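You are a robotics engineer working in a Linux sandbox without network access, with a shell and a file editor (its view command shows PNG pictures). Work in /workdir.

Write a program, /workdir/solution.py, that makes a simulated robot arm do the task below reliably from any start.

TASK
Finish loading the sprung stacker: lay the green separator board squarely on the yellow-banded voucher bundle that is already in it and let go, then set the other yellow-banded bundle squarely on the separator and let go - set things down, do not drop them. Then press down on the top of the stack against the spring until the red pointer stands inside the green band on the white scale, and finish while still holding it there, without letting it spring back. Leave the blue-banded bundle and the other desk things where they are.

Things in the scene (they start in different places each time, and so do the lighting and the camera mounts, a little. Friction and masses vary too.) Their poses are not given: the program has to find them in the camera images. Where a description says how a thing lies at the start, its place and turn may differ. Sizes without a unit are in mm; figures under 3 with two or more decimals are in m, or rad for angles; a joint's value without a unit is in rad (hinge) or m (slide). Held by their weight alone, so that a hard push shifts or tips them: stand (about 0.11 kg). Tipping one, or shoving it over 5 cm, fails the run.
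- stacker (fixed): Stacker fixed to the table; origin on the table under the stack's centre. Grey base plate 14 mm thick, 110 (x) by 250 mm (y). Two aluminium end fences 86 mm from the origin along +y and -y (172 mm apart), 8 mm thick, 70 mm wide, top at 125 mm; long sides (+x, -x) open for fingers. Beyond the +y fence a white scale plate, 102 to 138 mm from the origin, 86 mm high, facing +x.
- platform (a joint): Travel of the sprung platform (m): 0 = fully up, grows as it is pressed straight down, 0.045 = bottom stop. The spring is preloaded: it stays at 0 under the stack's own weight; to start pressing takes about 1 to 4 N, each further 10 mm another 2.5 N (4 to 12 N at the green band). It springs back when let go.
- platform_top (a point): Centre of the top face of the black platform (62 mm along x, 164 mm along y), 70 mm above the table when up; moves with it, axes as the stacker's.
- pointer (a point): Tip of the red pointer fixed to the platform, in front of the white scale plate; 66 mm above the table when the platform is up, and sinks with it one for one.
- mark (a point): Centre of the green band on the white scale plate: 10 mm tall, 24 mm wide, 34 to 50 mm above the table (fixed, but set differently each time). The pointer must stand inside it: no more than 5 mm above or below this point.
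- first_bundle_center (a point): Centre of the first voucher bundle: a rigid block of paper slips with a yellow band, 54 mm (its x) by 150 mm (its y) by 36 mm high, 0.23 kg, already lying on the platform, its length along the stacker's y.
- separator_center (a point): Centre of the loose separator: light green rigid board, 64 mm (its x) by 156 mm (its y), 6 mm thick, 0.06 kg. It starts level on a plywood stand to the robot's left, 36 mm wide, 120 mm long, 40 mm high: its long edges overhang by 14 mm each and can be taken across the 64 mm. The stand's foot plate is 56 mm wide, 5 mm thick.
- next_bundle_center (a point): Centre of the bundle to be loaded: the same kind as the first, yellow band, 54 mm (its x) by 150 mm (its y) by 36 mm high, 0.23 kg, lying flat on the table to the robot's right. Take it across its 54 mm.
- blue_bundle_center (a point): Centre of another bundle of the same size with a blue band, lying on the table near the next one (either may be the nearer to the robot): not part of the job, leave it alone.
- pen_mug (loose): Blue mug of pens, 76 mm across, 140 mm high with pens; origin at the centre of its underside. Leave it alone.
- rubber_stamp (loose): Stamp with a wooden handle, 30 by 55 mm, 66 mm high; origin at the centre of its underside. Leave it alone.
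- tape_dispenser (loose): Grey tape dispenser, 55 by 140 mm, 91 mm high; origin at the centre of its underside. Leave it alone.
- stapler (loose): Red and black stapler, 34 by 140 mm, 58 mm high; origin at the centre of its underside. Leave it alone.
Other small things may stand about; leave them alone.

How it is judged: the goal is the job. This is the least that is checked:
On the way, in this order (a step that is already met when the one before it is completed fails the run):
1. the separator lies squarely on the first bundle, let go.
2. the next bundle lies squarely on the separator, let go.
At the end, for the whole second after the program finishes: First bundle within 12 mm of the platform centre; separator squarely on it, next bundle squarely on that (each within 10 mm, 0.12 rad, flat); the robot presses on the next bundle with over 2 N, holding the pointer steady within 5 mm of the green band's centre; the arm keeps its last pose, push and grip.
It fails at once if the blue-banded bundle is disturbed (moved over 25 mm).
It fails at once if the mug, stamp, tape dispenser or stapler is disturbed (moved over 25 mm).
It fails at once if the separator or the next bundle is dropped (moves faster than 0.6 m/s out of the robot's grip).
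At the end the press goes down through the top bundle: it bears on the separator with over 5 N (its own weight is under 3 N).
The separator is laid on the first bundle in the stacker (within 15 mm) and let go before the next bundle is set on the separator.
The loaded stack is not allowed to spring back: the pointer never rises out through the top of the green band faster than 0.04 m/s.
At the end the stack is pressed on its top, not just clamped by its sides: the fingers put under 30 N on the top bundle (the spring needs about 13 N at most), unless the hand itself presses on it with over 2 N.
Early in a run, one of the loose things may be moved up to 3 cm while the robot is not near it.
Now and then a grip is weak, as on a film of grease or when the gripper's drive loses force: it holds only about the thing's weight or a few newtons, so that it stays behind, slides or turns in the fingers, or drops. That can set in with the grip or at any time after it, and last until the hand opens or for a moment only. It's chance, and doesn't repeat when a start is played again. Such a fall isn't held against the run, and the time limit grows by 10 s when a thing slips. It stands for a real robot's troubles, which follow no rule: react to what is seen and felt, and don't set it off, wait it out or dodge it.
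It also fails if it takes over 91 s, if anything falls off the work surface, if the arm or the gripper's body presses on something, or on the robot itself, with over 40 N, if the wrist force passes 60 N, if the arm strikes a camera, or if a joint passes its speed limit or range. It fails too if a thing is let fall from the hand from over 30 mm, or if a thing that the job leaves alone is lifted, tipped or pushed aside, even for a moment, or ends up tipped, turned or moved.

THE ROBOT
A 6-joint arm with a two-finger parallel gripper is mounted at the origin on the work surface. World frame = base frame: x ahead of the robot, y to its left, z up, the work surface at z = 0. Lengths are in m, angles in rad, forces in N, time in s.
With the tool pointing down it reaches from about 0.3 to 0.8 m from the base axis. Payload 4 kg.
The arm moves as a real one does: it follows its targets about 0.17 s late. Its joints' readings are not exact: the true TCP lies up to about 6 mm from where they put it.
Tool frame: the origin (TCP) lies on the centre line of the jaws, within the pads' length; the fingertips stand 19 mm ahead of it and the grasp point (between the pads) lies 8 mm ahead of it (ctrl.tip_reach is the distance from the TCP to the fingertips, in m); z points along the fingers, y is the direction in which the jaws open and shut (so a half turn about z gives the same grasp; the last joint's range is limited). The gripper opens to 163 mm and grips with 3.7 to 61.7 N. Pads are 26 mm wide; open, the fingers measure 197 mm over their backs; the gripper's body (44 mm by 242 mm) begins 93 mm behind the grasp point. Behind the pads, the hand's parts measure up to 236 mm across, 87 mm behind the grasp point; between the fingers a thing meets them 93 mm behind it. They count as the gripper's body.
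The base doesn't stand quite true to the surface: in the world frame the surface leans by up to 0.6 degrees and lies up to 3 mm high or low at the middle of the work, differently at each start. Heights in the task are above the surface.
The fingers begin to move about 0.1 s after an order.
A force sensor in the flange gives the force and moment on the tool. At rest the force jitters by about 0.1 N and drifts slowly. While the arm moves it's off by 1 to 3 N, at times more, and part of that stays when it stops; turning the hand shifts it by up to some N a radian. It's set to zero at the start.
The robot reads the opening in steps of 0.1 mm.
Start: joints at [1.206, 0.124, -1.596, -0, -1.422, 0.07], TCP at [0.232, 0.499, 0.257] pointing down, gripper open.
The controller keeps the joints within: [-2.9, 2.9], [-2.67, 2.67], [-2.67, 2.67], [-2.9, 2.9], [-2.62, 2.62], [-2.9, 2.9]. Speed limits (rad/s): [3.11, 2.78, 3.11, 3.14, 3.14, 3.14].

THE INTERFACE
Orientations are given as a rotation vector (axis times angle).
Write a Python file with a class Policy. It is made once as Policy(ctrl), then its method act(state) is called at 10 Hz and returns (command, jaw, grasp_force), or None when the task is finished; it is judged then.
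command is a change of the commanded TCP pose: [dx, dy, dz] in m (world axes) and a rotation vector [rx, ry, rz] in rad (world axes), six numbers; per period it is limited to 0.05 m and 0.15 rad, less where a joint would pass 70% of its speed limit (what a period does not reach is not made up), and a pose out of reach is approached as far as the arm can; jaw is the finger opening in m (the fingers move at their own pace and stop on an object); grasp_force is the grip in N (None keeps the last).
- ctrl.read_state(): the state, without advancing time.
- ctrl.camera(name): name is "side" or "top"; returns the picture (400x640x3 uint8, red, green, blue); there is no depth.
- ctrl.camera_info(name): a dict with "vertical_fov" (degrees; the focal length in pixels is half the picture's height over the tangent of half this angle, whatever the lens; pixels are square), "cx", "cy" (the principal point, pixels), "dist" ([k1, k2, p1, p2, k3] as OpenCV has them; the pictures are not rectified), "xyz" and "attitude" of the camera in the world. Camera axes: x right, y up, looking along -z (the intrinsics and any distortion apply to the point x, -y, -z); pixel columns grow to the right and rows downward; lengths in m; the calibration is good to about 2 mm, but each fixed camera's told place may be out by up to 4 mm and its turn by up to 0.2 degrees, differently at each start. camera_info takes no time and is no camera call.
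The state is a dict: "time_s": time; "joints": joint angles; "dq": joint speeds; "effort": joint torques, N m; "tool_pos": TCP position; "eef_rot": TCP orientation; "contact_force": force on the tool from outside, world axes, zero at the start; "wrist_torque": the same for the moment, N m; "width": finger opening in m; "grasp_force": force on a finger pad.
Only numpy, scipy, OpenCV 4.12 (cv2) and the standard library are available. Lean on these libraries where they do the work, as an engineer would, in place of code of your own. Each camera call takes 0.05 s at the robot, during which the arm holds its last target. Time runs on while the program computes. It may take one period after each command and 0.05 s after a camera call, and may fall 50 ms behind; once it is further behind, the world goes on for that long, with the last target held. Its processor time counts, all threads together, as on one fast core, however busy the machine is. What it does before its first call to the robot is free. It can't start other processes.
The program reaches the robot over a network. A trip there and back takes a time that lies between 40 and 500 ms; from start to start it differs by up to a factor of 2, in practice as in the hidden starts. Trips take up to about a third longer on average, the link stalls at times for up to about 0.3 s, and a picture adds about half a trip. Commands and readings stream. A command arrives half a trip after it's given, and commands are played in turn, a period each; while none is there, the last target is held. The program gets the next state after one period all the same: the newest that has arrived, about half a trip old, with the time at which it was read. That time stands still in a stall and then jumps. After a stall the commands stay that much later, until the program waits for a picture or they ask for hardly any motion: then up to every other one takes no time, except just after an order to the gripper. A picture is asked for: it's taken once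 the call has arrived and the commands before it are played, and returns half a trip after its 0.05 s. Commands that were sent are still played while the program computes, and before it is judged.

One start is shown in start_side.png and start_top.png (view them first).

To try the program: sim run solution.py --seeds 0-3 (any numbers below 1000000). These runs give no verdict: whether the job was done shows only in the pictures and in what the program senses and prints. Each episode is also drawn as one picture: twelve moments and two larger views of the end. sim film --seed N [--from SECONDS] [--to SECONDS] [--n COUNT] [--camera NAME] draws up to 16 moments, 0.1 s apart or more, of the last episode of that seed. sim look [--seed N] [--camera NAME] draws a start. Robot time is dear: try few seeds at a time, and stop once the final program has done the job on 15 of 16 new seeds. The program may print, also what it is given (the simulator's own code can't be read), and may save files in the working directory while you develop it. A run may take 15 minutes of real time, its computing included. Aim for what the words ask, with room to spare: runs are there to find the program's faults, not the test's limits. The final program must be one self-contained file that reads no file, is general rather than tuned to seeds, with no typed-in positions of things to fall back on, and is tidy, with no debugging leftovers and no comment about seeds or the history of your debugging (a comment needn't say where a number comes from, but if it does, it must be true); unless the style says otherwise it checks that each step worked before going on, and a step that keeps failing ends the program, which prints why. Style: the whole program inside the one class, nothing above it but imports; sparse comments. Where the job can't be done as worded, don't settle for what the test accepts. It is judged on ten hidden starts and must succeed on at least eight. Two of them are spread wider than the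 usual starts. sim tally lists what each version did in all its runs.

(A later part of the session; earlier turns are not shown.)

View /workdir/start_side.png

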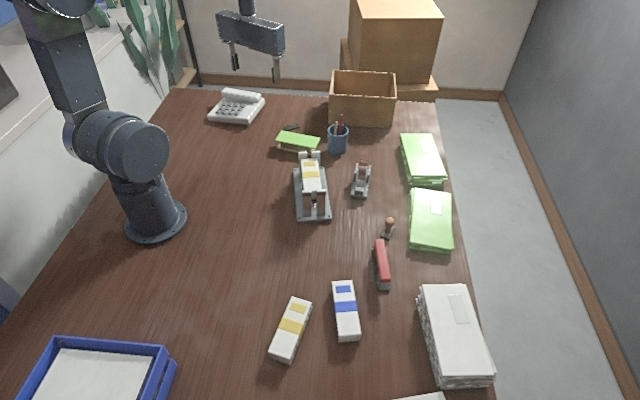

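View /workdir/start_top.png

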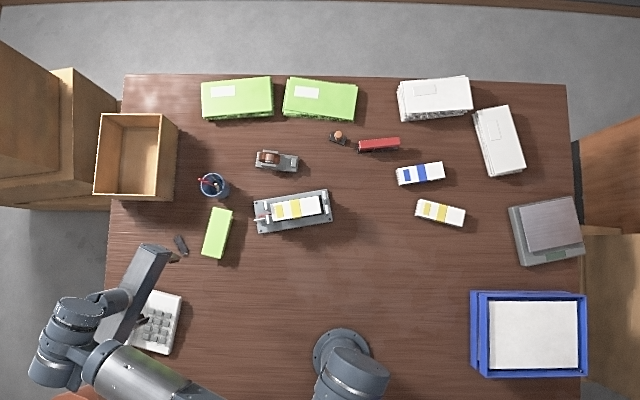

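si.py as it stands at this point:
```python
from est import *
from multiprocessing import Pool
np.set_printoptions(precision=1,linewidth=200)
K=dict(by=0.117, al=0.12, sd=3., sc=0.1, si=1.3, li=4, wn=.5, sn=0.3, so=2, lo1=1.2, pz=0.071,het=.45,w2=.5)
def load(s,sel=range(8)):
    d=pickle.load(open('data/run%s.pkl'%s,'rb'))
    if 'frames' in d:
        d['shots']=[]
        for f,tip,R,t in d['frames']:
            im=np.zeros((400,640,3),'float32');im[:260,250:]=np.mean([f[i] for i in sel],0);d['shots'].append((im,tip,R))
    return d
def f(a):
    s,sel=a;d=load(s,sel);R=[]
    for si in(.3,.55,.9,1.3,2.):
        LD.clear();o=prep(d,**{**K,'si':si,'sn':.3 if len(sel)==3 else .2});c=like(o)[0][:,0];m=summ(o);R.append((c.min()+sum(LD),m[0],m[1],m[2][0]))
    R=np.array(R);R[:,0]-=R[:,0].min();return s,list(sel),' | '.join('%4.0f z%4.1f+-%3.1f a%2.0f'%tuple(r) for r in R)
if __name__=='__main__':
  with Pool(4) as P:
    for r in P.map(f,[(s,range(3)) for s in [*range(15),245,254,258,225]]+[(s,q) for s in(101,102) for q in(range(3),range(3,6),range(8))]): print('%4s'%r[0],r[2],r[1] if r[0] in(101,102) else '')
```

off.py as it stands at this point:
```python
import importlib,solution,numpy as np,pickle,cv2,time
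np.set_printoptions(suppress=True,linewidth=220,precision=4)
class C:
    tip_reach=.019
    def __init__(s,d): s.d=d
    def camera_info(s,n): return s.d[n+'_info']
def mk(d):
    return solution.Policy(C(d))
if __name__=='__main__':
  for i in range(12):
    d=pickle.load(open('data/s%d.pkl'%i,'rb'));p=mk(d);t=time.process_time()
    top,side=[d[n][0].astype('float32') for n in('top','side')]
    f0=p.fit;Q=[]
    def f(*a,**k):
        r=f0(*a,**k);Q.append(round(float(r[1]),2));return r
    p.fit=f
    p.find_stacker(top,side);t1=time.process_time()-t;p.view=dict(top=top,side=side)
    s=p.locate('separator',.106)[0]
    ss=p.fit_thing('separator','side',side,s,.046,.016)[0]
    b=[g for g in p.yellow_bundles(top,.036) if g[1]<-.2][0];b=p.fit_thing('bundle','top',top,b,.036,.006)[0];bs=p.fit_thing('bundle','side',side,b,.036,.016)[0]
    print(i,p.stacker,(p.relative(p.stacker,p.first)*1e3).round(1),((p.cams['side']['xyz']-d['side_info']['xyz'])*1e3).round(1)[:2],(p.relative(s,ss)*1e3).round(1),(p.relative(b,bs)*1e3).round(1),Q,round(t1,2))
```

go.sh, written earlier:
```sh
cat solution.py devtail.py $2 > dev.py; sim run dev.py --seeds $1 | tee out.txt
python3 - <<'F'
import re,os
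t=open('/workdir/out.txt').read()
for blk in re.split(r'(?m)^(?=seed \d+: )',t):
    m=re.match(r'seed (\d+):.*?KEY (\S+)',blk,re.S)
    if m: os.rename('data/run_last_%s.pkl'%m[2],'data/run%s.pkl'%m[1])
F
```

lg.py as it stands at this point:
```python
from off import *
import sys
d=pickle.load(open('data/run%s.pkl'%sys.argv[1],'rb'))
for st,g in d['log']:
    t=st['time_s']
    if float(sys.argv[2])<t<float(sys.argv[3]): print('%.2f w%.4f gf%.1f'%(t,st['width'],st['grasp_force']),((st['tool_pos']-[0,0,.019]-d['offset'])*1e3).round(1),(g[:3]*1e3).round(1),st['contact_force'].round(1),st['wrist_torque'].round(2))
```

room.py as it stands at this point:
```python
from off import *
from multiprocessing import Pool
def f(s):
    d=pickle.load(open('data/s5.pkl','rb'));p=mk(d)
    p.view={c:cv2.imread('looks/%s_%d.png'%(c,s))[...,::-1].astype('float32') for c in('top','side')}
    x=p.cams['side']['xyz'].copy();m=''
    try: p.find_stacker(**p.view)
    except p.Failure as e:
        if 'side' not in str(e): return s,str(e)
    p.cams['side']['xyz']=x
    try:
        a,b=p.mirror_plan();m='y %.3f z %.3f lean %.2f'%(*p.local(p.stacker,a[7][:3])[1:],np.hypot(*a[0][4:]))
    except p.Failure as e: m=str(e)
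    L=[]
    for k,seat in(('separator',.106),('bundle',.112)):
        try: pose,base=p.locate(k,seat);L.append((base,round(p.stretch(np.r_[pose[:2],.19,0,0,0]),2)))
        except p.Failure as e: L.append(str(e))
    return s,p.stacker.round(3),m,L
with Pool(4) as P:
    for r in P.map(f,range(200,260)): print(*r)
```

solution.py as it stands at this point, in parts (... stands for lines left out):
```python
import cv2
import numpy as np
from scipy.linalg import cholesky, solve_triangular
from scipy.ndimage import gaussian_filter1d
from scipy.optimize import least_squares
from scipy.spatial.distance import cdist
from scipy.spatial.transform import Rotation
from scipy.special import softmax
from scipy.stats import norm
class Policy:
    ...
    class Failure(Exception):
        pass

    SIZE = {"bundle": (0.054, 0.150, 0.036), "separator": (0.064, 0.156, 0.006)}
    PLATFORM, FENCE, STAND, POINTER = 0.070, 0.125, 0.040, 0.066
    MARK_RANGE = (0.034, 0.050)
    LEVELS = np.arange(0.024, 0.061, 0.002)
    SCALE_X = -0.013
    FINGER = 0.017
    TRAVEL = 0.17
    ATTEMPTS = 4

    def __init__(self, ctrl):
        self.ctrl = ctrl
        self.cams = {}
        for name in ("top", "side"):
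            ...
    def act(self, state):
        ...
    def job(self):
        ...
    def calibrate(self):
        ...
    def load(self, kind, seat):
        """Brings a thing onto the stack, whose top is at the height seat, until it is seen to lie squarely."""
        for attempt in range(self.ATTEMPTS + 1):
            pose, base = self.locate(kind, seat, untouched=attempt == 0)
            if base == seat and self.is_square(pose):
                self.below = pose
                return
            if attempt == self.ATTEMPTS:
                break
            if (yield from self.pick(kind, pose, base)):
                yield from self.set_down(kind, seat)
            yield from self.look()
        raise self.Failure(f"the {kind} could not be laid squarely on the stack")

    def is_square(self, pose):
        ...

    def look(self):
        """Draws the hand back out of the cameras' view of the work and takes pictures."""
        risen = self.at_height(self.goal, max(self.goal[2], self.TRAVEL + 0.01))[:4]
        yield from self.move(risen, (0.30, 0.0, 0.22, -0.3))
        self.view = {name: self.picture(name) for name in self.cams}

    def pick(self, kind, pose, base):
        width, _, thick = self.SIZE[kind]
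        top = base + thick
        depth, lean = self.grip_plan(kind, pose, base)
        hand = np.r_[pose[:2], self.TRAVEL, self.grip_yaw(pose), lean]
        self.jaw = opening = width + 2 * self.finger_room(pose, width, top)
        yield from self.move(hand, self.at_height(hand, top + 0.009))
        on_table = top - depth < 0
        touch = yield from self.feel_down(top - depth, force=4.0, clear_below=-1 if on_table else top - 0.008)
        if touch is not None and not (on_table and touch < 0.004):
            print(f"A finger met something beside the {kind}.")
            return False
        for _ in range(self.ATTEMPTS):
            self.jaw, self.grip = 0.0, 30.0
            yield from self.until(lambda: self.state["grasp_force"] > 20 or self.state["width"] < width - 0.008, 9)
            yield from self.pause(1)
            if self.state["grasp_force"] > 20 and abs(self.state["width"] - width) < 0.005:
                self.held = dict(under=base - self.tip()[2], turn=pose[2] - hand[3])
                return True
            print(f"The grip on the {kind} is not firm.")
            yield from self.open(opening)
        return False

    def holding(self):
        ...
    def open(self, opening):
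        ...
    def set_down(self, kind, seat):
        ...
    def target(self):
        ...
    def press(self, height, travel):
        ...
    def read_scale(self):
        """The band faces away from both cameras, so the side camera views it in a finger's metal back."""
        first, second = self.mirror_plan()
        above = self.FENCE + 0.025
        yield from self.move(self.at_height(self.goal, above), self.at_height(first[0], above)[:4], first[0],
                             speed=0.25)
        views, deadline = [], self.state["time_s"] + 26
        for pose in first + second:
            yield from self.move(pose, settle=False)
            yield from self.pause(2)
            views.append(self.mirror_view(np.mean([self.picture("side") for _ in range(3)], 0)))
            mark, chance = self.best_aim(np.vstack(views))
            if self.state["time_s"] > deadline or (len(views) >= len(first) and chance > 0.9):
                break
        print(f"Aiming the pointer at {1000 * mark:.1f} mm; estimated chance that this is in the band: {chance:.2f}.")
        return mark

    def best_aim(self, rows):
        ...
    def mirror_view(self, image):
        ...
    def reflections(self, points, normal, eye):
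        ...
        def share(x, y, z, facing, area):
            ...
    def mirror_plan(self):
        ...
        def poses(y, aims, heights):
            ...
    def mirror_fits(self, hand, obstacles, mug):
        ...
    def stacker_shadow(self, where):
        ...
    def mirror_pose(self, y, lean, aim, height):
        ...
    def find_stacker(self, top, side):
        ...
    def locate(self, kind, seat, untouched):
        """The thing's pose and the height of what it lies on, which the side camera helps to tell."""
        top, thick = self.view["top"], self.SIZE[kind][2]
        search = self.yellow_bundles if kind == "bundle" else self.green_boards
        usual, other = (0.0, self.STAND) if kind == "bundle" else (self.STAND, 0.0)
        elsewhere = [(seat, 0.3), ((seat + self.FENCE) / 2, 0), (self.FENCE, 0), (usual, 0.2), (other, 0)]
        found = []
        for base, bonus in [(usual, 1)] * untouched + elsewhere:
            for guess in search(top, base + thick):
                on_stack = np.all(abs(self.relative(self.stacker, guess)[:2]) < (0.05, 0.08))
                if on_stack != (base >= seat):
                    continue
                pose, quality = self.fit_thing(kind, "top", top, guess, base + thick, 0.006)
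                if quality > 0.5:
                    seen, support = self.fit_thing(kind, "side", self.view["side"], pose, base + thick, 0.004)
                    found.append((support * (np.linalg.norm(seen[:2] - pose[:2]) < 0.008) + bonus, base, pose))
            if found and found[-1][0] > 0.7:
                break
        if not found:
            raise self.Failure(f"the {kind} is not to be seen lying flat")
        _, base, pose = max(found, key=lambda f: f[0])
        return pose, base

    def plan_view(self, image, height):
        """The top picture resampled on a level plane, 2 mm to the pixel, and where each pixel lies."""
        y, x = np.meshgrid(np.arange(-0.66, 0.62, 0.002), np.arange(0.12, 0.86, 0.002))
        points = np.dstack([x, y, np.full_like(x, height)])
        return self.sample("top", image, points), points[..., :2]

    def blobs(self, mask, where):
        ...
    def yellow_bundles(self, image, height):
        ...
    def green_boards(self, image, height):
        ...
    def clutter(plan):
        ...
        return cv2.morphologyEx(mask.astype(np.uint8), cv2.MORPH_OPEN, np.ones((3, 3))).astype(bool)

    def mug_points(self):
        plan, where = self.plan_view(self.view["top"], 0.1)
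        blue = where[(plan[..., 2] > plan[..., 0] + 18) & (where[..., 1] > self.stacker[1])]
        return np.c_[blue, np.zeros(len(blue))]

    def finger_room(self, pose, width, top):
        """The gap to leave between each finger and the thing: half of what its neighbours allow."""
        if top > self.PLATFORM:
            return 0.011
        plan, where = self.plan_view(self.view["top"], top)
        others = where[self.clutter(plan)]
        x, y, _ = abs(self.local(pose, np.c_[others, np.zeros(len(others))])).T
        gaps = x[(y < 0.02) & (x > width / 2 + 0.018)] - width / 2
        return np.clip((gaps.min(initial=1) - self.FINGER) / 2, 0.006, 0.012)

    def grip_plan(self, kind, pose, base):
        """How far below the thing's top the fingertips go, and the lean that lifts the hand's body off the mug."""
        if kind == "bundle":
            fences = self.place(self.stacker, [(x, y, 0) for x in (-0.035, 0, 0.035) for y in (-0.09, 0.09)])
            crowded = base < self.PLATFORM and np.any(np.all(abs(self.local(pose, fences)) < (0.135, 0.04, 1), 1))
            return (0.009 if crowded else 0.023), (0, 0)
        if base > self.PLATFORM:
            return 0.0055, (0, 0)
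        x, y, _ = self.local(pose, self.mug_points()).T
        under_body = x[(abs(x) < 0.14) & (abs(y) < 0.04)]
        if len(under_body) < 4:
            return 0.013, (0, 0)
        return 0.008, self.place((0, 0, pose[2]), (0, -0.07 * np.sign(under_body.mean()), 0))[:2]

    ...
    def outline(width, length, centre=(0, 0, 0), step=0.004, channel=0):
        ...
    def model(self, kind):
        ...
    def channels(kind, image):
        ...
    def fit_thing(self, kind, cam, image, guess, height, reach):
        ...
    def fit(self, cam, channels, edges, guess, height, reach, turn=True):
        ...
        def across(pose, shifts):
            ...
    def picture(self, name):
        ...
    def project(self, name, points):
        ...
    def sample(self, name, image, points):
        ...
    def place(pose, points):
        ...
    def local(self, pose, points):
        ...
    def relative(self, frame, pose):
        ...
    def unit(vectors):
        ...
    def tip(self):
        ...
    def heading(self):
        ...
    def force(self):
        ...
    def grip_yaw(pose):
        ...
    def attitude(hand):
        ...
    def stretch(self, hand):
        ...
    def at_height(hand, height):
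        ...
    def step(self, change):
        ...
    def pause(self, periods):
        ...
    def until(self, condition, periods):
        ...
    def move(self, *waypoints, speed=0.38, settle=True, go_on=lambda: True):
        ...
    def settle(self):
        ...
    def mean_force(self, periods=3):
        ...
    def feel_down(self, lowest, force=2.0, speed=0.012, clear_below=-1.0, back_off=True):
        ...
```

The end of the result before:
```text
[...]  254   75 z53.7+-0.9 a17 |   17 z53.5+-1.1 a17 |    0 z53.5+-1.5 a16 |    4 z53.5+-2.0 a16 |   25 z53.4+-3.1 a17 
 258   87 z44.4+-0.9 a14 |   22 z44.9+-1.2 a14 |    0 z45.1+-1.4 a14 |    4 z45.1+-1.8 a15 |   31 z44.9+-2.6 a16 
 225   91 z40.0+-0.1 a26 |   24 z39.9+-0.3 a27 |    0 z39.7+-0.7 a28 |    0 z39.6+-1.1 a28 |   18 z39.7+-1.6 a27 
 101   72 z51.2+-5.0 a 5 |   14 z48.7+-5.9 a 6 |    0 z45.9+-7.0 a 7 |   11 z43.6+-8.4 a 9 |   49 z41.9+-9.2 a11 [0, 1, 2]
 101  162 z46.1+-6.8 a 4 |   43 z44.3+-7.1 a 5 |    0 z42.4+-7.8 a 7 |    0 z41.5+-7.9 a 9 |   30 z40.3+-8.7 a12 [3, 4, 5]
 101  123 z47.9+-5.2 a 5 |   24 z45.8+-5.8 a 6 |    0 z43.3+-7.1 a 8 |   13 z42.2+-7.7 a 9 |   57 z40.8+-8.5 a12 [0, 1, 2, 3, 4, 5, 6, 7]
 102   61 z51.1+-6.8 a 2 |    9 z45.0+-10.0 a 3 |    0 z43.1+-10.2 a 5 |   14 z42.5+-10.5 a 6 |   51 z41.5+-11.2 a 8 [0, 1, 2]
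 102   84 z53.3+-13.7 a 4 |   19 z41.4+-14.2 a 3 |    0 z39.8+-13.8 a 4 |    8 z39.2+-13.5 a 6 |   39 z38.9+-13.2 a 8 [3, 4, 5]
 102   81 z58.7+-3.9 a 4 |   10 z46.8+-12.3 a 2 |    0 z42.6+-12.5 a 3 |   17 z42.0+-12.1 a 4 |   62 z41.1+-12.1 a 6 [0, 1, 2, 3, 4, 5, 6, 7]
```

```bash
cd /workdir; export OMP_NUM_THREADS=1 OPENBLAS_NUM_THREADS=1; cat > grp.py_ <<'E'
E
rm grp.py_; cat > aimg.py <<'E'
from si import *
def g(s):
    d=load(s);o=prep(d,**K)[:15];r,n=like(o);k=r[:,0].argmin();x=r[k,1:];nz=len(ZS);A=[];I=[]
    for M in o:
        ptr,base,pl,one,sl,br,lum,F=M[:,nz:].T;b=M[:,k];res=F-np.c_[b-.3*ptr,ptr,base,pl,one,sl,br,lum]@x
        A.append(1+(res@b)/(b@b)/x[0]);db=(M[:,min(k+1,nz-1)]-M[:,max(k-1,0)]);I.append(db@db)
    return s,x[0],np.array(A),np.array(I)
with Pool(4) as P: R=P.map(g,[*range(15),245,254,258,225,101,102])
np.set_printoptions(precision=2)
W=np.array([r[1]**2 for r in R]);print('rel amp by pose',np.average([r[2] for r in R],0,W));print('info',np.mean([r[3] for r in R],0)*1e3)
for r in R: print(r[0],round(r[1]),(r[2].reshape(3,5).mean(1)*r[1]).round(),(r[3].sum()*1e3).round(1))
E
python3 aimg.py
```

```text
rel amp by pose [0.83 0.95 0.99 1.18 1.06 0.97 0.9  0.89 0.84 0.85 1.38 0.99 1.03 1.11 1.23]
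info [0.98 1.26 1.31 1.26 1.15 1.1  1.2  1.26 1.24 0.99 0.63 0.8  0.92 0.85 0.81]
0 35 [31. 39. 32.] 17.2
1 28 [31. 27. 22.] 8.5
2 29 [26. 25. 40.] 19.4
3 14 [12. 11. 18.] 12.4
4 17 [14. 23. 15.] 15.4
5 30 [35. 27. 33.] 19.2
6 10 [10.  5. 14.] 15.1
7 16 [21.  6. 23.] 15.2
8 22 [25. 23. 20.] 9.1
9 20 [21. 14. 20.] 11.7
10 18 [19. 14. 23.] 21.3
11 19 [17. 17. 23.] 19.0
12 4 [1. 7. 0.] 3.8
13 20 [18. 12. 30.] 15.2
14 42 [40. 35. 58.] 9.9
245 29 [30. 24. 37.] 22.9
254 16 [16. 15. 21.] 21.5
258 15 [16. 15. 15.] 21.6
225 28 [29. 25. 28.] 20.1
101 9 [ 6. 10. 10.] 12.2
102 5 [6. 1. 6.] 20.3
```

```bash
cd /workdir; sed -i 's/self.state\["time_s"\] + 26/self.state["time_s"] + 23/' solution.py; sim run solution.py --seeds 103-108
```

```text
seed 103: ran (70.88 s, 0.53 s of it while the program computed)
  peaks (forces smoothed over 0.04 s; joint_speed as a share of its limit): {'wrist_N': 8.68, 'joint_speed': 0.39}
  printed:
    Aiming the pointer at 38.8 mm; estimated chance that this is in the band: 0.90.
    Holding the stack 27.3 mm down with 8.8 N.
seed 104: ran (62.58 s, 0.42 s of it while the program computed)
  peaks (forces smoothed over 0.04 s; joint_speed as a share of its limit): {'wrist_N': 8.35, 'joint_speed': 0.4}
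  printed:
    Aiming the pointer at 46.0 mm; estimated chance that this is in the band: 0.96.
    Holding the stack 20.0 mm down with 8.2 N.
seed 105: ran (68.09 s, 0.51 s of it while the program computed)
  peaks (forces smoothed over 0.04 s; joint_speed as a share of its limit): {'wrist_N': 8.08, 'joint_speed': 0.4}
  printed:
    Aiming the pointer at 47.5 mm; estimated chance that this is in the band: 0.99.
    Holding the stack 18.5 mm down with 8.0 N.
seed 106: ran (62.66 s, 0.42 s of it while the program computed)
  peaks (forces smoothed over 0.04 s; joint_speed as a share of its limit): {'wrist_N': 8.66, 'joint_speed': 0.45}
  printed:
    Aiming the pointer at 42.5 mm; estimated chance that this is in the band: 0.91.
    Holding the stack 23.5 mm down with 8.8 N.
seed 107: ran (68.08 s, 0.4 s of it while the program computed)
  peaks (forces smoothed over 0.04 s; joint_speed as a share of its limit): {'wrist_N': 8.79, 'joint_speed': 0.39}
  printed:
    Aiming the pointer at 43.5 mm; estimated chance that this is in the band: 0.90.
    Holding the stack 22.5 mm down with 8.4 N.
seed 108: ran (71.9 s, 0.45 s of it while the program computed)
  peaks (forces smoothed over 0.04 s; joint_speed as a share of its limit): {'wrist_N': 10.74, 'joint_speed': 0.4}
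  printed:
    Aiming the pointer at 39.2 mm; estimated chance that this is in the band: 0.86.
    Holding the stack 26.8 mm down with 9.8 N.
seed 103 drawn, picture: /workdir/pics/film_59_103.png
seed 104 drawn, picture: /workdir/pics/film_59_104.png
seed 105 drawn, picture: /workdir/pics/film_59_105.png
seed 106 drawn, picture: /workdir/pics/film_59_106.png
seed 107 drawn, picture: /workdir/pics/film_59_107.png
seed 108 drawn, picture: /workdir/pics/film_59_108.png
6 run
```

```bash
cd /workdir; sim run solution.py --seeds 109-113 | grep -v drawn
```

```bash
cd /workdir; sim run solution.py --seeds 114-118 | grep -v drawn; sim tally | tail -5
```

```text
seed 109: ran (60.49 s, 0.44 s of it while the program computed)
  peaks (forces smoothed over 0.04 s; joint_speed as a share of its limit): {'wrist_N': 10.51, 'joint_speed': 0.41}
  printed:
    Aiming the pointer at 37.0 mm; estimated chance that this is in the band: 0.99.
    Holding the stack 29.0 mm down with 9.9 N.
seed 110: ran (70.24 s, 0.66 s of it while the program computed)
  peaks (forces smoothed over 0.04 s; joint_speed as a share of its limit): {'wrist_N': 9.55, 'joint_speed': 0.4}
  printed:
    Aiming the pointer at 36.3 mm; estimated chance that this is in the band: 1.00.
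    The separator slipped out of the hand.
    Holding the stack 29.8 mm down with 9.6 N.
seed 111: ran (80.18 s, 1.12 s of it while the program computed)
  peaks (forces smoothed over 0.04 s; joint_speed as a share of its limit): {'wrist_N': 47.38, 'joint_speed': 0.39}
  printed:
    Aiming the pointer at 40.5 mm; estimated chance that this is in the band: 0.90.
    The separator slipped out of the hand.
    A finger met something beside the bundle.
    A finger met something beside the bundle.
    A finger met something beside the bundle.
    A finger met something beside the bundle.
    Stopped: the bundle could not be laid squarely on the stack
seed 112: ran (61.52 s, 0.49 s of it while the program computed)
  peaks (forces smoothed over 0.04 s; joint_speed as a share of its limit): {'wrist_N': 7.81, 'joint_speed': 0.4}
  printed:
    Aiming the pointer at 45.5 mm; estimated chance that this is in the band: 0.94.
    Holding the stack 20.5 mm down with 7.7 N.
seed 113: ran (79.52 s, 0.71 s of it while the program computed)
  peaks (forces smoothed over 0.04 s; joint_speed as a share of its limit): {'wrist_N': 6.83, 'joint_speed': 0.39}
  printed:
    Aiming the pointer at 37.8 mm; estimated chance that this is in the band: 0.96.
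    The grip on the separator is not firm.
    The grip on the separator is not firm.
    The grip on the separator is not firm.
    The grip on the separator is not firm.
    The grip on the separator is not firm.
    The grip on the separator is not firm.
    The grip on the separator is not firm.
    The grip on the separator is not firm.
    The grip on the separator is not firm.
    The grip on the separator is not firm.
    The grip on the separator is not firm.
    The grip on the separator is not firm.
    Stopped: the separator could not be laid squarely on the stack
5 run
```

```text
seed 114: ran (66.44 s, 0.44 s of it while the program computed)
  peaks (forces smoothed over 0.04 s; joint_speed as a share of its limit): {'wrist_N': 10.2, 'joint_speed': 0.41}
  printed:
    Aiming the pointer at 38.0 mm; estimated chance that this is in the band: 0.96.
    Holding the stack 28.0 mm down with 9.7 N.
seed 115: ran (68.76 s, 0.64 s of it while the program computed)
  peaks (forces smoothed over 0.04 s; joint_speed as a share of its limit): {'wrist_N': 8.18, 'joint_speed': 0.38}
  printed:
    Aiming the pointer at 45.5 mm; estimated chance that this is in the band: 0.92.
    The separator slipped out of the hand.
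    Holding the stack 20.5 mm down with 8.2 N.
seed 116: ran (61.06 s, 0.5 s of it while the program computed)
  peaks (forces smoothed over 0.04 s; joint_speed as a share of its limit): {'wrist_N': 9.56, 'joint_speed': 0.39}
  printed:
    Aiming the pointer at 36.8 mm; estimated chance that this is in the band: 0.99.
    Holding the stack 29.2 mm down with 9.2 N.
seed 117: ran (69.34 s, 0.45 s of it while the program computed)
  peaks (forces smoothed over 0.04 s; joint_speed as a share of its limit): {'wrist_N': 7.76, 'joint_speed': 0.44}
  printed:
    Aiming the pointer at 45.8 mm; estimated chance that this is in the band: 0.93.
    Holding the stack 20.3 mm down with 7.2 N.
seed 118: ran (75.36 s, 0.59 s of it while the program computed)
  peaks (forces smoothed over 0.04 s; joint_speed as a share of its limit): {'wrist_N': 8.47, 'joint_speed': 0.51}
  printed:
    Aiming the pointer at 47.2 mm; estimated chance that this is in the band: 0.98.
    The bundle slipped out of the hand.
    Holding the stack 18.8 mm down with 7.8 N.
5 run
version 15, dev.py: 8 runs, on seeds 0,7-10,12-14; peak wrist force 9 N, highest fall 0 mm, largest shift of a thing to be left alone 0 mm
version 16, dev.py: 4 runs, on seeds 225,245,254,258; peak wrist force 18 N, highest fall 0 mm, largest shift of a thing to be left alone 0 mm
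version 17, solution.py: 4 runs, on seeds 4,100-102; peak wrist force 11 N, highest fall 0 mm, largest shift of a thing to be left alone 0 mm
version 18, dev.py: 2 runs, on seeds 101-102; peak wrist force 7 N, highest fall 0 mm, largest shift of a thing to be left alone 0 mm
version 19, solution.py as it stands: 16 runs, on seeds 103-118; peak wrist force 47 N, highest fall 1 mm, largest shift of a thing to be left alone 0 mm
```

```bash
cd /workdir; ls pics | grep -E "_11[13]"; sim film --seed 111 --from 33 --to 62 --n 16; sim film --seed 113 --from 24 --to 54 --n 16
```

```text
film_64_111.png
film_64_113.png
look_111.png
look_113.png
picture: /workdir/pics/part_0_111.png
picture: /workdir/pics/part_1_113.png
```

View /workdir/pics/film_64_111.png

View /workdir/pics/film_64_113.png

View /workdir/pics/part_0_111.png

View /workdir/pics/part_1_113.png

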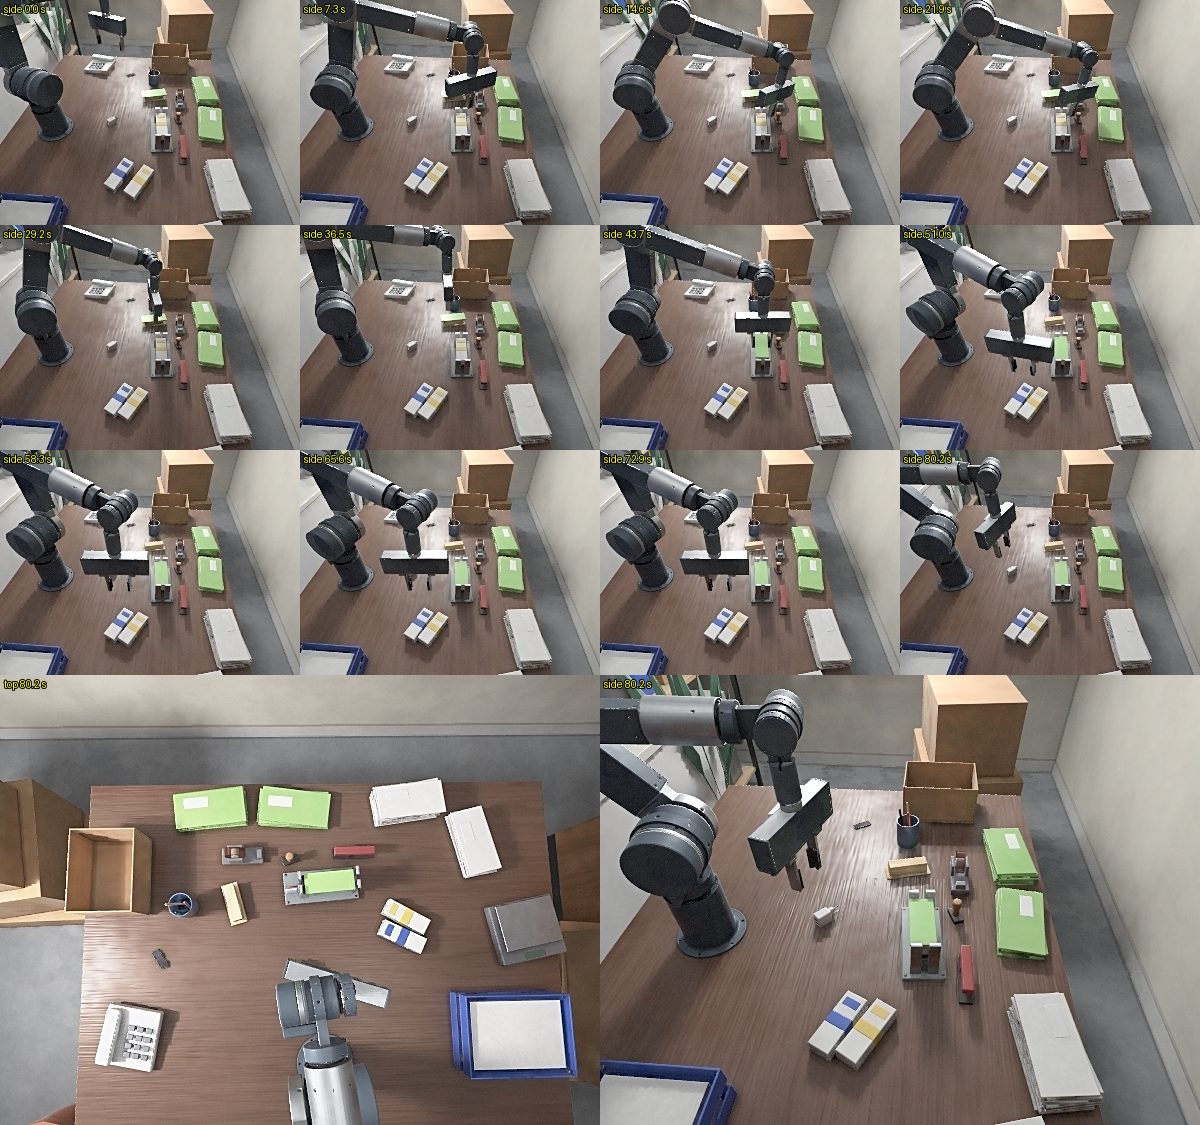

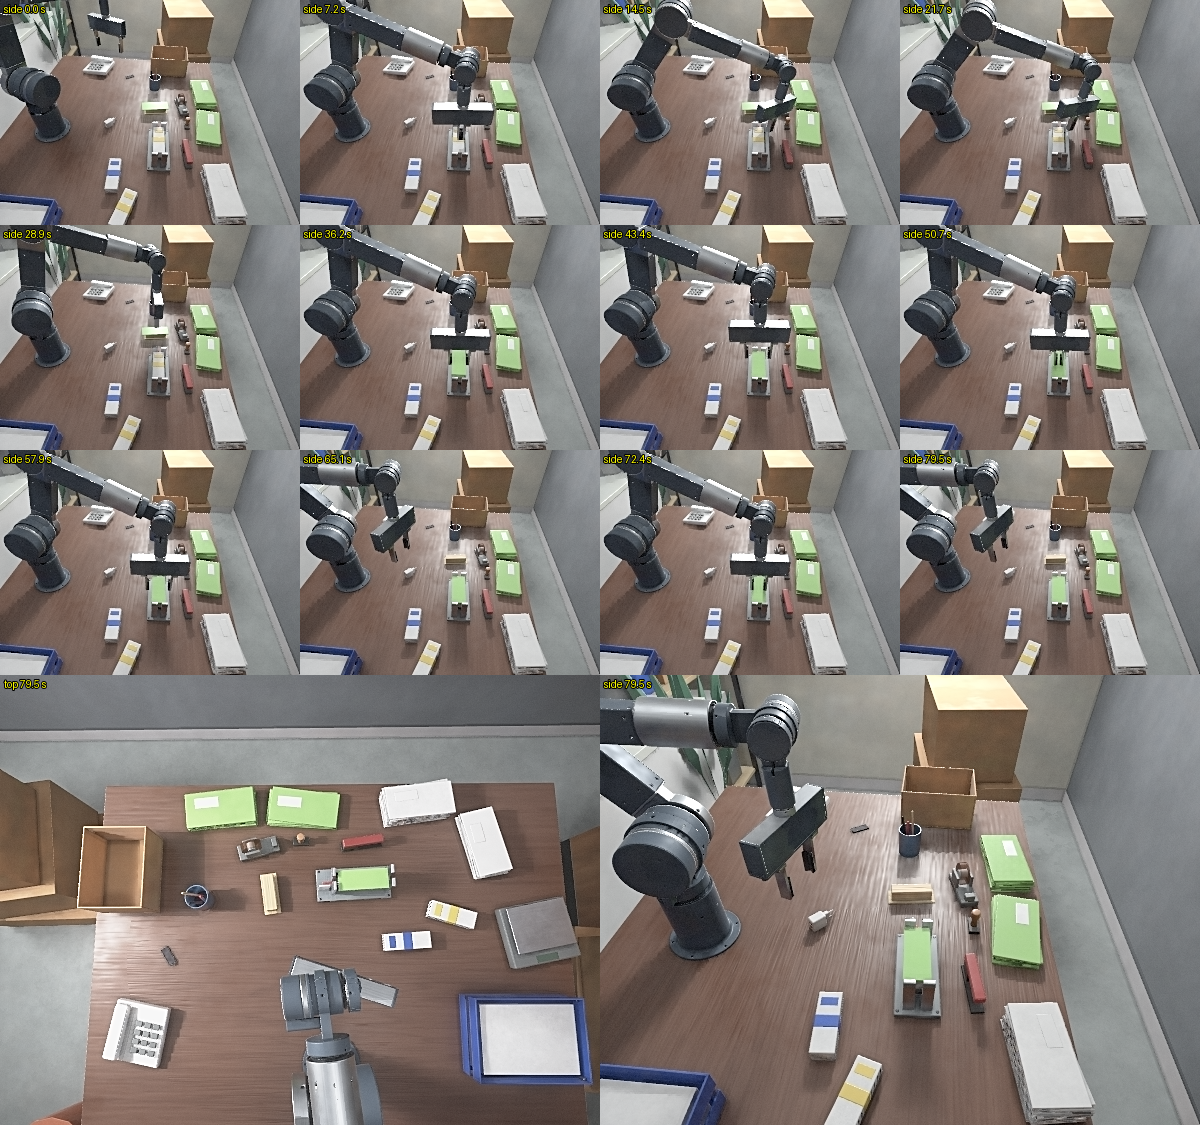

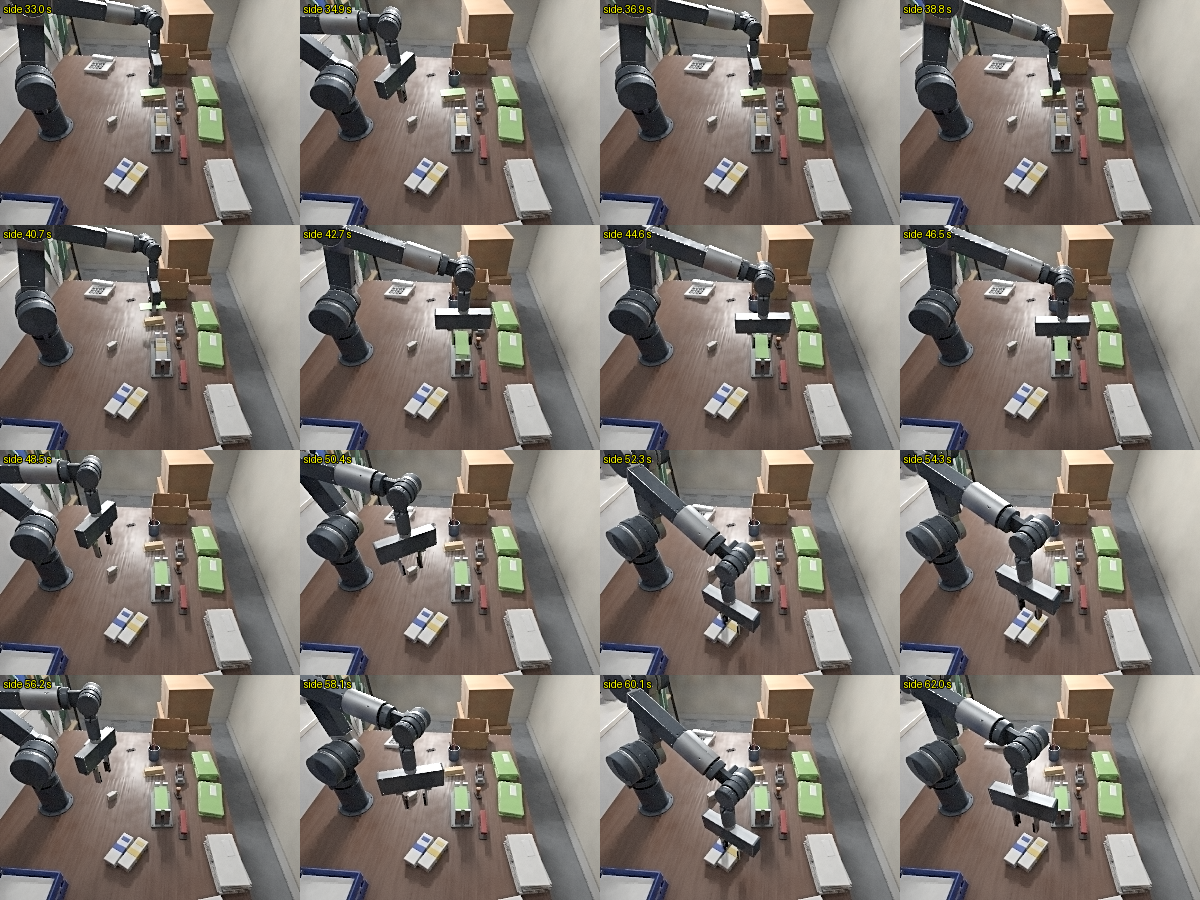

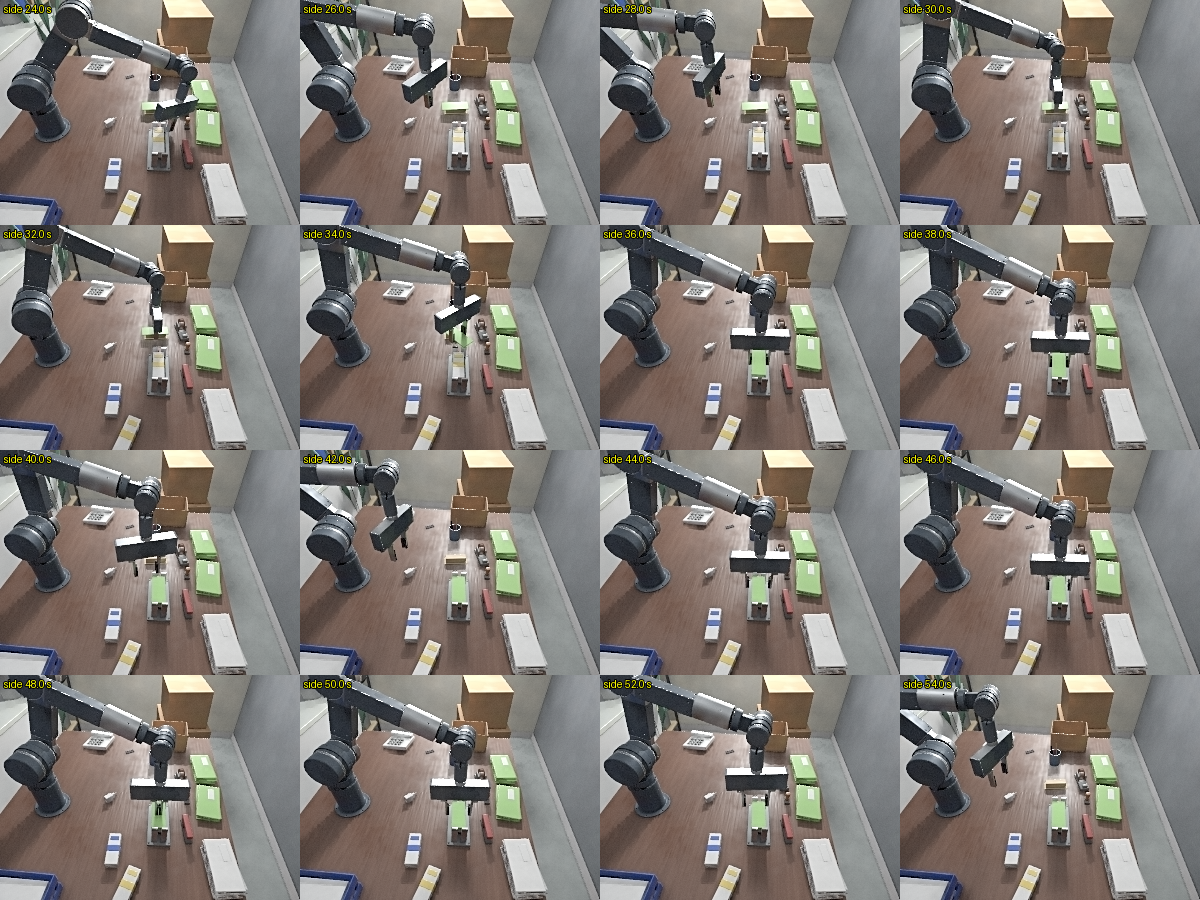

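```bash
cd /workdir; export OMP_NUM_THREADS=1 OPENBLAS_NUM_THREADS=1; python3 -c "
import cv2,numpy as np
a=cv2.imread('pics/film_64_113.png');b=cv2.imread('pics/film_64_111.png')
z=lambda im,x,y:cv2.resize(im[y-55:y+55,x-55:x+55],None,fx=6,fy=6,interpolation=cv2.INTER_CUBIC)
cv2.imwrite('z.png',np.vstack([np.hstack([z(a,358,882),z(a,917,965)]),np.hstack([z(b,403,925),z(b,922,935)])]))"
cat > x_short.py <<'E'

Dev=Policy
class Policy(Dev):
    def job(self):
        self.goal = np.r_[self.tip(), self.heading(), 0, 0]
        self.view={n:self.picture(n) for n in self.cams}
        self.find_stacker(**self.view)
        yield from self.calibrate()
        yield from self.look()
        self.ATTEMPTS=1
        yield from self.load("separator", self.PLATFORM + 0.036)
E
bash go.sh 113 x_short.py
```

View /workdir/z.png

```text
seed 113: ran (24.89 s, 0.31 s of it while the program computed)
  peaks (forces smoothed over 0.04 s; joint_speed as a share of its limit): {'wrist_N': 6.83, 'joint_speed': 0.37}
  printed:
    6.1 feel_down -> 0.1037 
       fit side 0.103 [5.5 1.3 0. ] 1.0
    6.6 calibrate -> None [-5.4 -1.6 -2.3]
    9.0 look -> None 
       fit top 0.046 [ 1.8 -0.6  0.1] 1.0
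       fit side 0.046 [1.4 2.  1.5] 0.76
    13.5 feel_down -> None 
    14.1 pick -> 1.0 
       fit side 0.153 [0.  0.7 2.4] 0.67
    20.4 feel_down -> 0.097 
    20.9 set_down -> None 
    23.4 look -> None 
       fit top 0.112 [ 0.2  0.8 -0.5] 0.83
       fit side 0.112 [-0.2 -8.8  7.3] 0.9
       fit top 0.122 [ 0.6  1.  -9.6] 0.82
       fit side 0.122 [ 0.8 -1.7  4.4] 0.75
    Stopped: the separator could not be laid squarely on the stack
    KEY 1.1595
seed 113 drawn, picture: /workdir/pics/film_70_113.png
1 run
```

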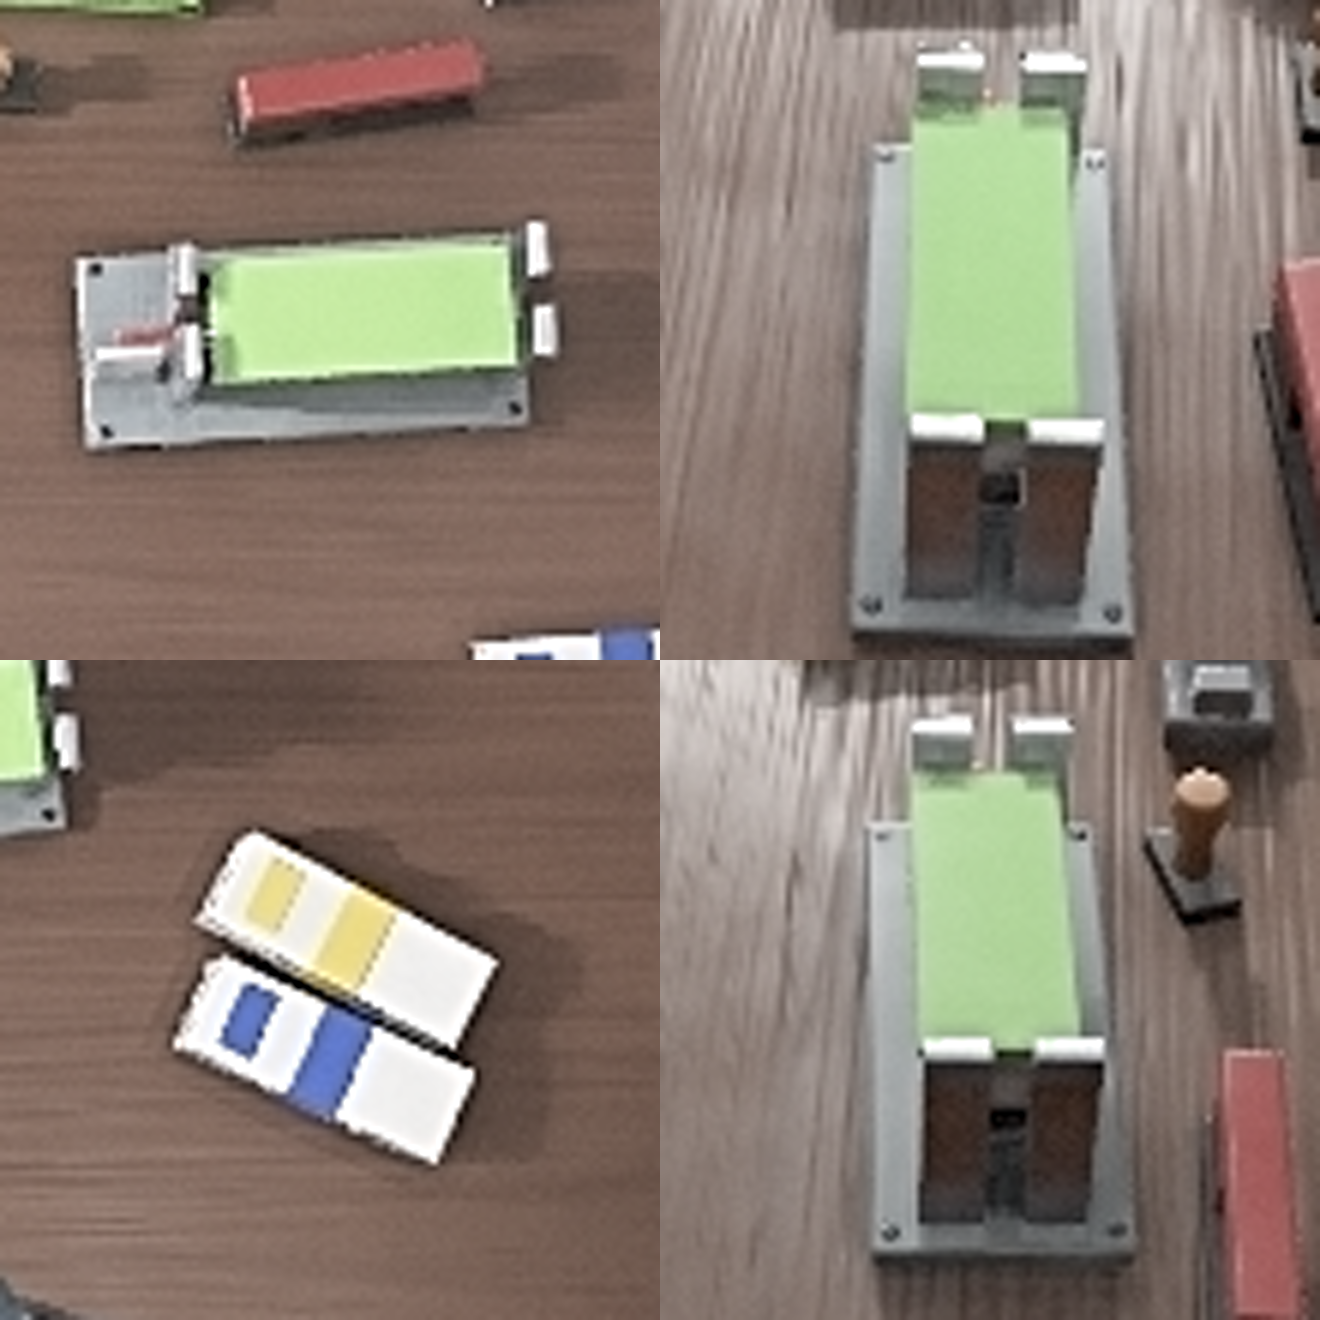

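```bash
cd /workdir; export OMP_NUM_THREADS=1 OPENBLAS_NUM_THREADS=1; cp solution.py sol_v19.py; python3 - <<'E'
t=open('solution.py').read()
def r(a,b):
    global t
    assert a in t,a
    t=t.replace(a,b)
r('''            if (yield from self.pick(kind, pose, base)):
                yield from self.set_down(kind, seat)
''','''            if kind == "bundle" and base == 0 and (shift := self.way_out(pose)):
                yield from self.slide(pose, shift)
            elif (yield from self.pick(kind, pose, base)):
                yield from self.set_down(kind, seat)
''')
r('''    def pick(self, kind, pose, base):
''','''    def slide(self, pose, shift):
        """Takes the bundle by its ends and slides it sideways, to make room for a finger."""
        print("Sliding the bundle away from its neighbour.")
        yaw, top = self.grip_yaw(pose + (0, 0, np.pi / 2)), self.SIZE["bundle"][2]
        self.jaw = self.WIDEST
        yield from self.move((*pose[:2], self.TRAVEL, yaw), (*pose[:2], top + 0.008, yaw))
        if (yield from self.feel_down(top - 0.009, force=3.0, speed=0.009)) is not None:
            print("A finger met something at the bundle's end.")
            return
        self.jaw, self.grip = 0.0, 30.0
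        if (yield from self.until(lambda: self.state["grasp_force"] > 20, 9)):
            yield from self.move((*self.place(pose, (shift, 0, 0))[:2], self.goal[2] + 0.001, yaw), speed=0.06)
        yield from self.open(self.WIDEST)

    def pick(self, kind, pose, base):
''')
r('''        self.jaw = opening = width + 2 * self.finger_room(pose, width, top)
''','''        gap = 0.039 if top > self.PLATFORM else self.gaps(pose, width, top, 0.02).min()
        self.jaw = opening = width + np.clip(gap - self.FINGER, 0.011, 0.024)
''')
a=t.index("    def finger_room(");b=t.index("    def grip_plan(")
t=t[:a]+'''    def gaps(self, pose, width, top, half_length):
        """The free room on a thing's -x and +x sides; within 18 mm a neighbour can't be told from its own flank."""
        plan, where = self.plan_view(self.view["top"], top)
        others = where[self.clutter(plan)]
        x, y, _ = self.local(pose, np.c_[others, np.zeros(len(others))]).T
        gaps = np.outer((-1, 1), x[abs(y) < half_length]) - width / 2
        return gaps.min(1, where=gaps > 0.018, initial=1)

    def way_out(self, pose):
        """How far along its x the bundle has to go for a finger to fit on both sides; 0 if it needn't or can't."""
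        width, length, top = self.SIZE["bundle"]
        beside = self.gaps(pose, width, top, 0.02)
        tight = beside.argmin()
        shift = min(self.gaps(pose, width, top, length / 2 + 0.025)[1 - tight] - 0.02, 0.03)
        return shift * (-1) ** tight if beside[tight] < 0.027 and shift > 0.008 else 0

'''+t[b:]
r("    FINGER = 0.017\n","    FINGER, WIDEST = 0.017, 0.163\n")
r('''                if quality > 0.5:
                    seen, support''','''                if quality > 0.5:
                    if base == seat and self.between_fences(kind, pose):
                        return pose, base
                    seen, support''')
r('''    def plan_view(self''','''    def between_fences(self, kind, pose):
        _, dy, turn = abs(self.relative(self.stacker, pose))
        return dy + np.dot(self.SIZE[kind][:2], (np.sin(turn), np.cos(turn))) / 2 < 0.086

    def plan_view(self''')
open('solution.py','w').write(t)
E
cat > gp.py <<'E'
from off import *
for s in [*range(15),113]:
    d=pickle.load(open('data/run%s.pkl'%s,'rb'));p=mk(d);p.cams=d['cams'];p.stacker=d['stacker']
    P={n:[x[1] for x in d['pics'] if x[0]==n and x[1] is not None] for n in('top','side')}
    i=[k for k,x in enumerate(d['pics']) if x[0]=='top'];out=[]
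    k=i[-1] if s==113 else i[-2];p.view=dict(top=d['pics'][k][1].astype('float32'),side=d['pics'][k+1][1].astype('float32'))
    sp,sb=p.locate('separator',.106,False);pose,b=p.locate('bundle',.112,True)
    print(s,sb,(p.relative(p.stacker,sp)*1e3).round(1),p.between_fences('separator',sp),b,(p.gaps(pose,.054,.036,.02)*1e3).round(),(p.gaps(pose,.054,.036,.1)*1e3).round(),p.way_out(pose))
for s in range(200,260):
    p=mk(pickle.load(open('data/s5.pkl','rb')));top=cv2.imread('looks/top_%d.png'%s)[...,::-1].astype('float32');p.view=dict(top=top)
    g=sorted(p.yellow_bundles(top,.036),key=lambda g:g[1])[0];pose=p.fit_thing('bundle','top',top,g,.036,.006)[0]
    print(s,int(p.gaps(pose,.054,.036,.02).min()*1e3),p.way_out(pose),end=' | ')
E
python3 gp.py
```

```text
0 0.106 [  0.3   0.1 -11.9] True 0.0 [1000.  175.] [ 78. 171.] 0
1 0.106 [-2.  -2.9 -3. ] True 0.0 [115. 152.] [114. 142.] 0
2 0.106 [-0.8 -3.5 -9.7] True 0.0 [1000.  290.] [148.  84.] 0
3 0.106 [ 0.9 -4.9  0.1] True 0.0 [143.  98.] [143.  37.] 0
4 0.106 [ 5.3 -2.5 -0.3] True 0.0 [ 78. 239.] [ 78. 125.] 0
5 0.106 [-0.1 -2.  -8.7] True 0.0 [161. 191.] [142.  96.] 0
6 0.106 [ 0.7 -5.4  6.3] True 0.0 [1000.  187.] [108. 182.] 0
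7 0.106 [ 2.6 -1.7 -7.1] True 0.0 [1000.  340.] [ 85. 114.] 0
8 0.106 [-3.5 -1.8 -8.5] True 0.0 [1000.   30.] [211.  18.] 0
9 0.106 [ -4.8   0.3 -15.2] True 0.0 [ 45. 201.] [45. 95.] 0
10 0.106 [-1.8  2.5 -0.4] True 0.0 [367. 164.] [103.  18.] 0
11 0.106 [3.1 0.8 0.6] True 0.0 [ 45. 118.] [ 32. 100.] 0
12 0.106 [ 3.4  0.4 -6.7] True 0.0 [ 84. 161.] [ 79. 127.] 0
13 0.106 [3.5 1.  0.3] True 0.0 [1000.  326.] [179.  47.] 0
14 0.106 [-1.8 -1.4 -5.9] True 0.0 [1000.   61.] [126.  61.] 0
113 0.106 [-5.5 -0.9 -0.7] True 0.0 [1000.  138.] [ 48. 108.] 0
200 37 0 | 201 34 0 | 202 272 0 | 203 29 0 | 204 25 -0.03 | 205 71 0 | 206 151 0 | 207 79 0 | 208 173 0 | 209 55 0 | 210 226 0 | 211 165 0 | 212 284 0 | 213 46 0 | 214 80 0 | 215 43 0 | 216 90 0 | 217 217 0 | 218 321 0 | 219 382 0 | 220 206 0 | 221 81 0 | 222 61 0 | 223 94 0 | 224 63 0 | 225 133 0 | 226 226 0 | 227 241 0 | 228 88 0 | 229 70 0 | 230 86 0 | 231 311 0 | 232 221 0 | 233 58 0 | 234 49 0 | 235 91 0 | 236 72 0 | 237 70 0 | 238 312 0 | 239 171 0 | 240 32 0 | 241 146 0 | 242 50 0 | 243 107 0 | 244 120 0 | 245 73 0 | 246 90 0 | 247 112 0 | 248 53 0 | 249 306 0 | 250 109 0 | 251 257 0 | 252 118 0 | 253 129 0 | 254 202 0 | 255 130 0 | 256 174 0 | 257 177 0 | 258 148 0 | 259 58 0 |
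```

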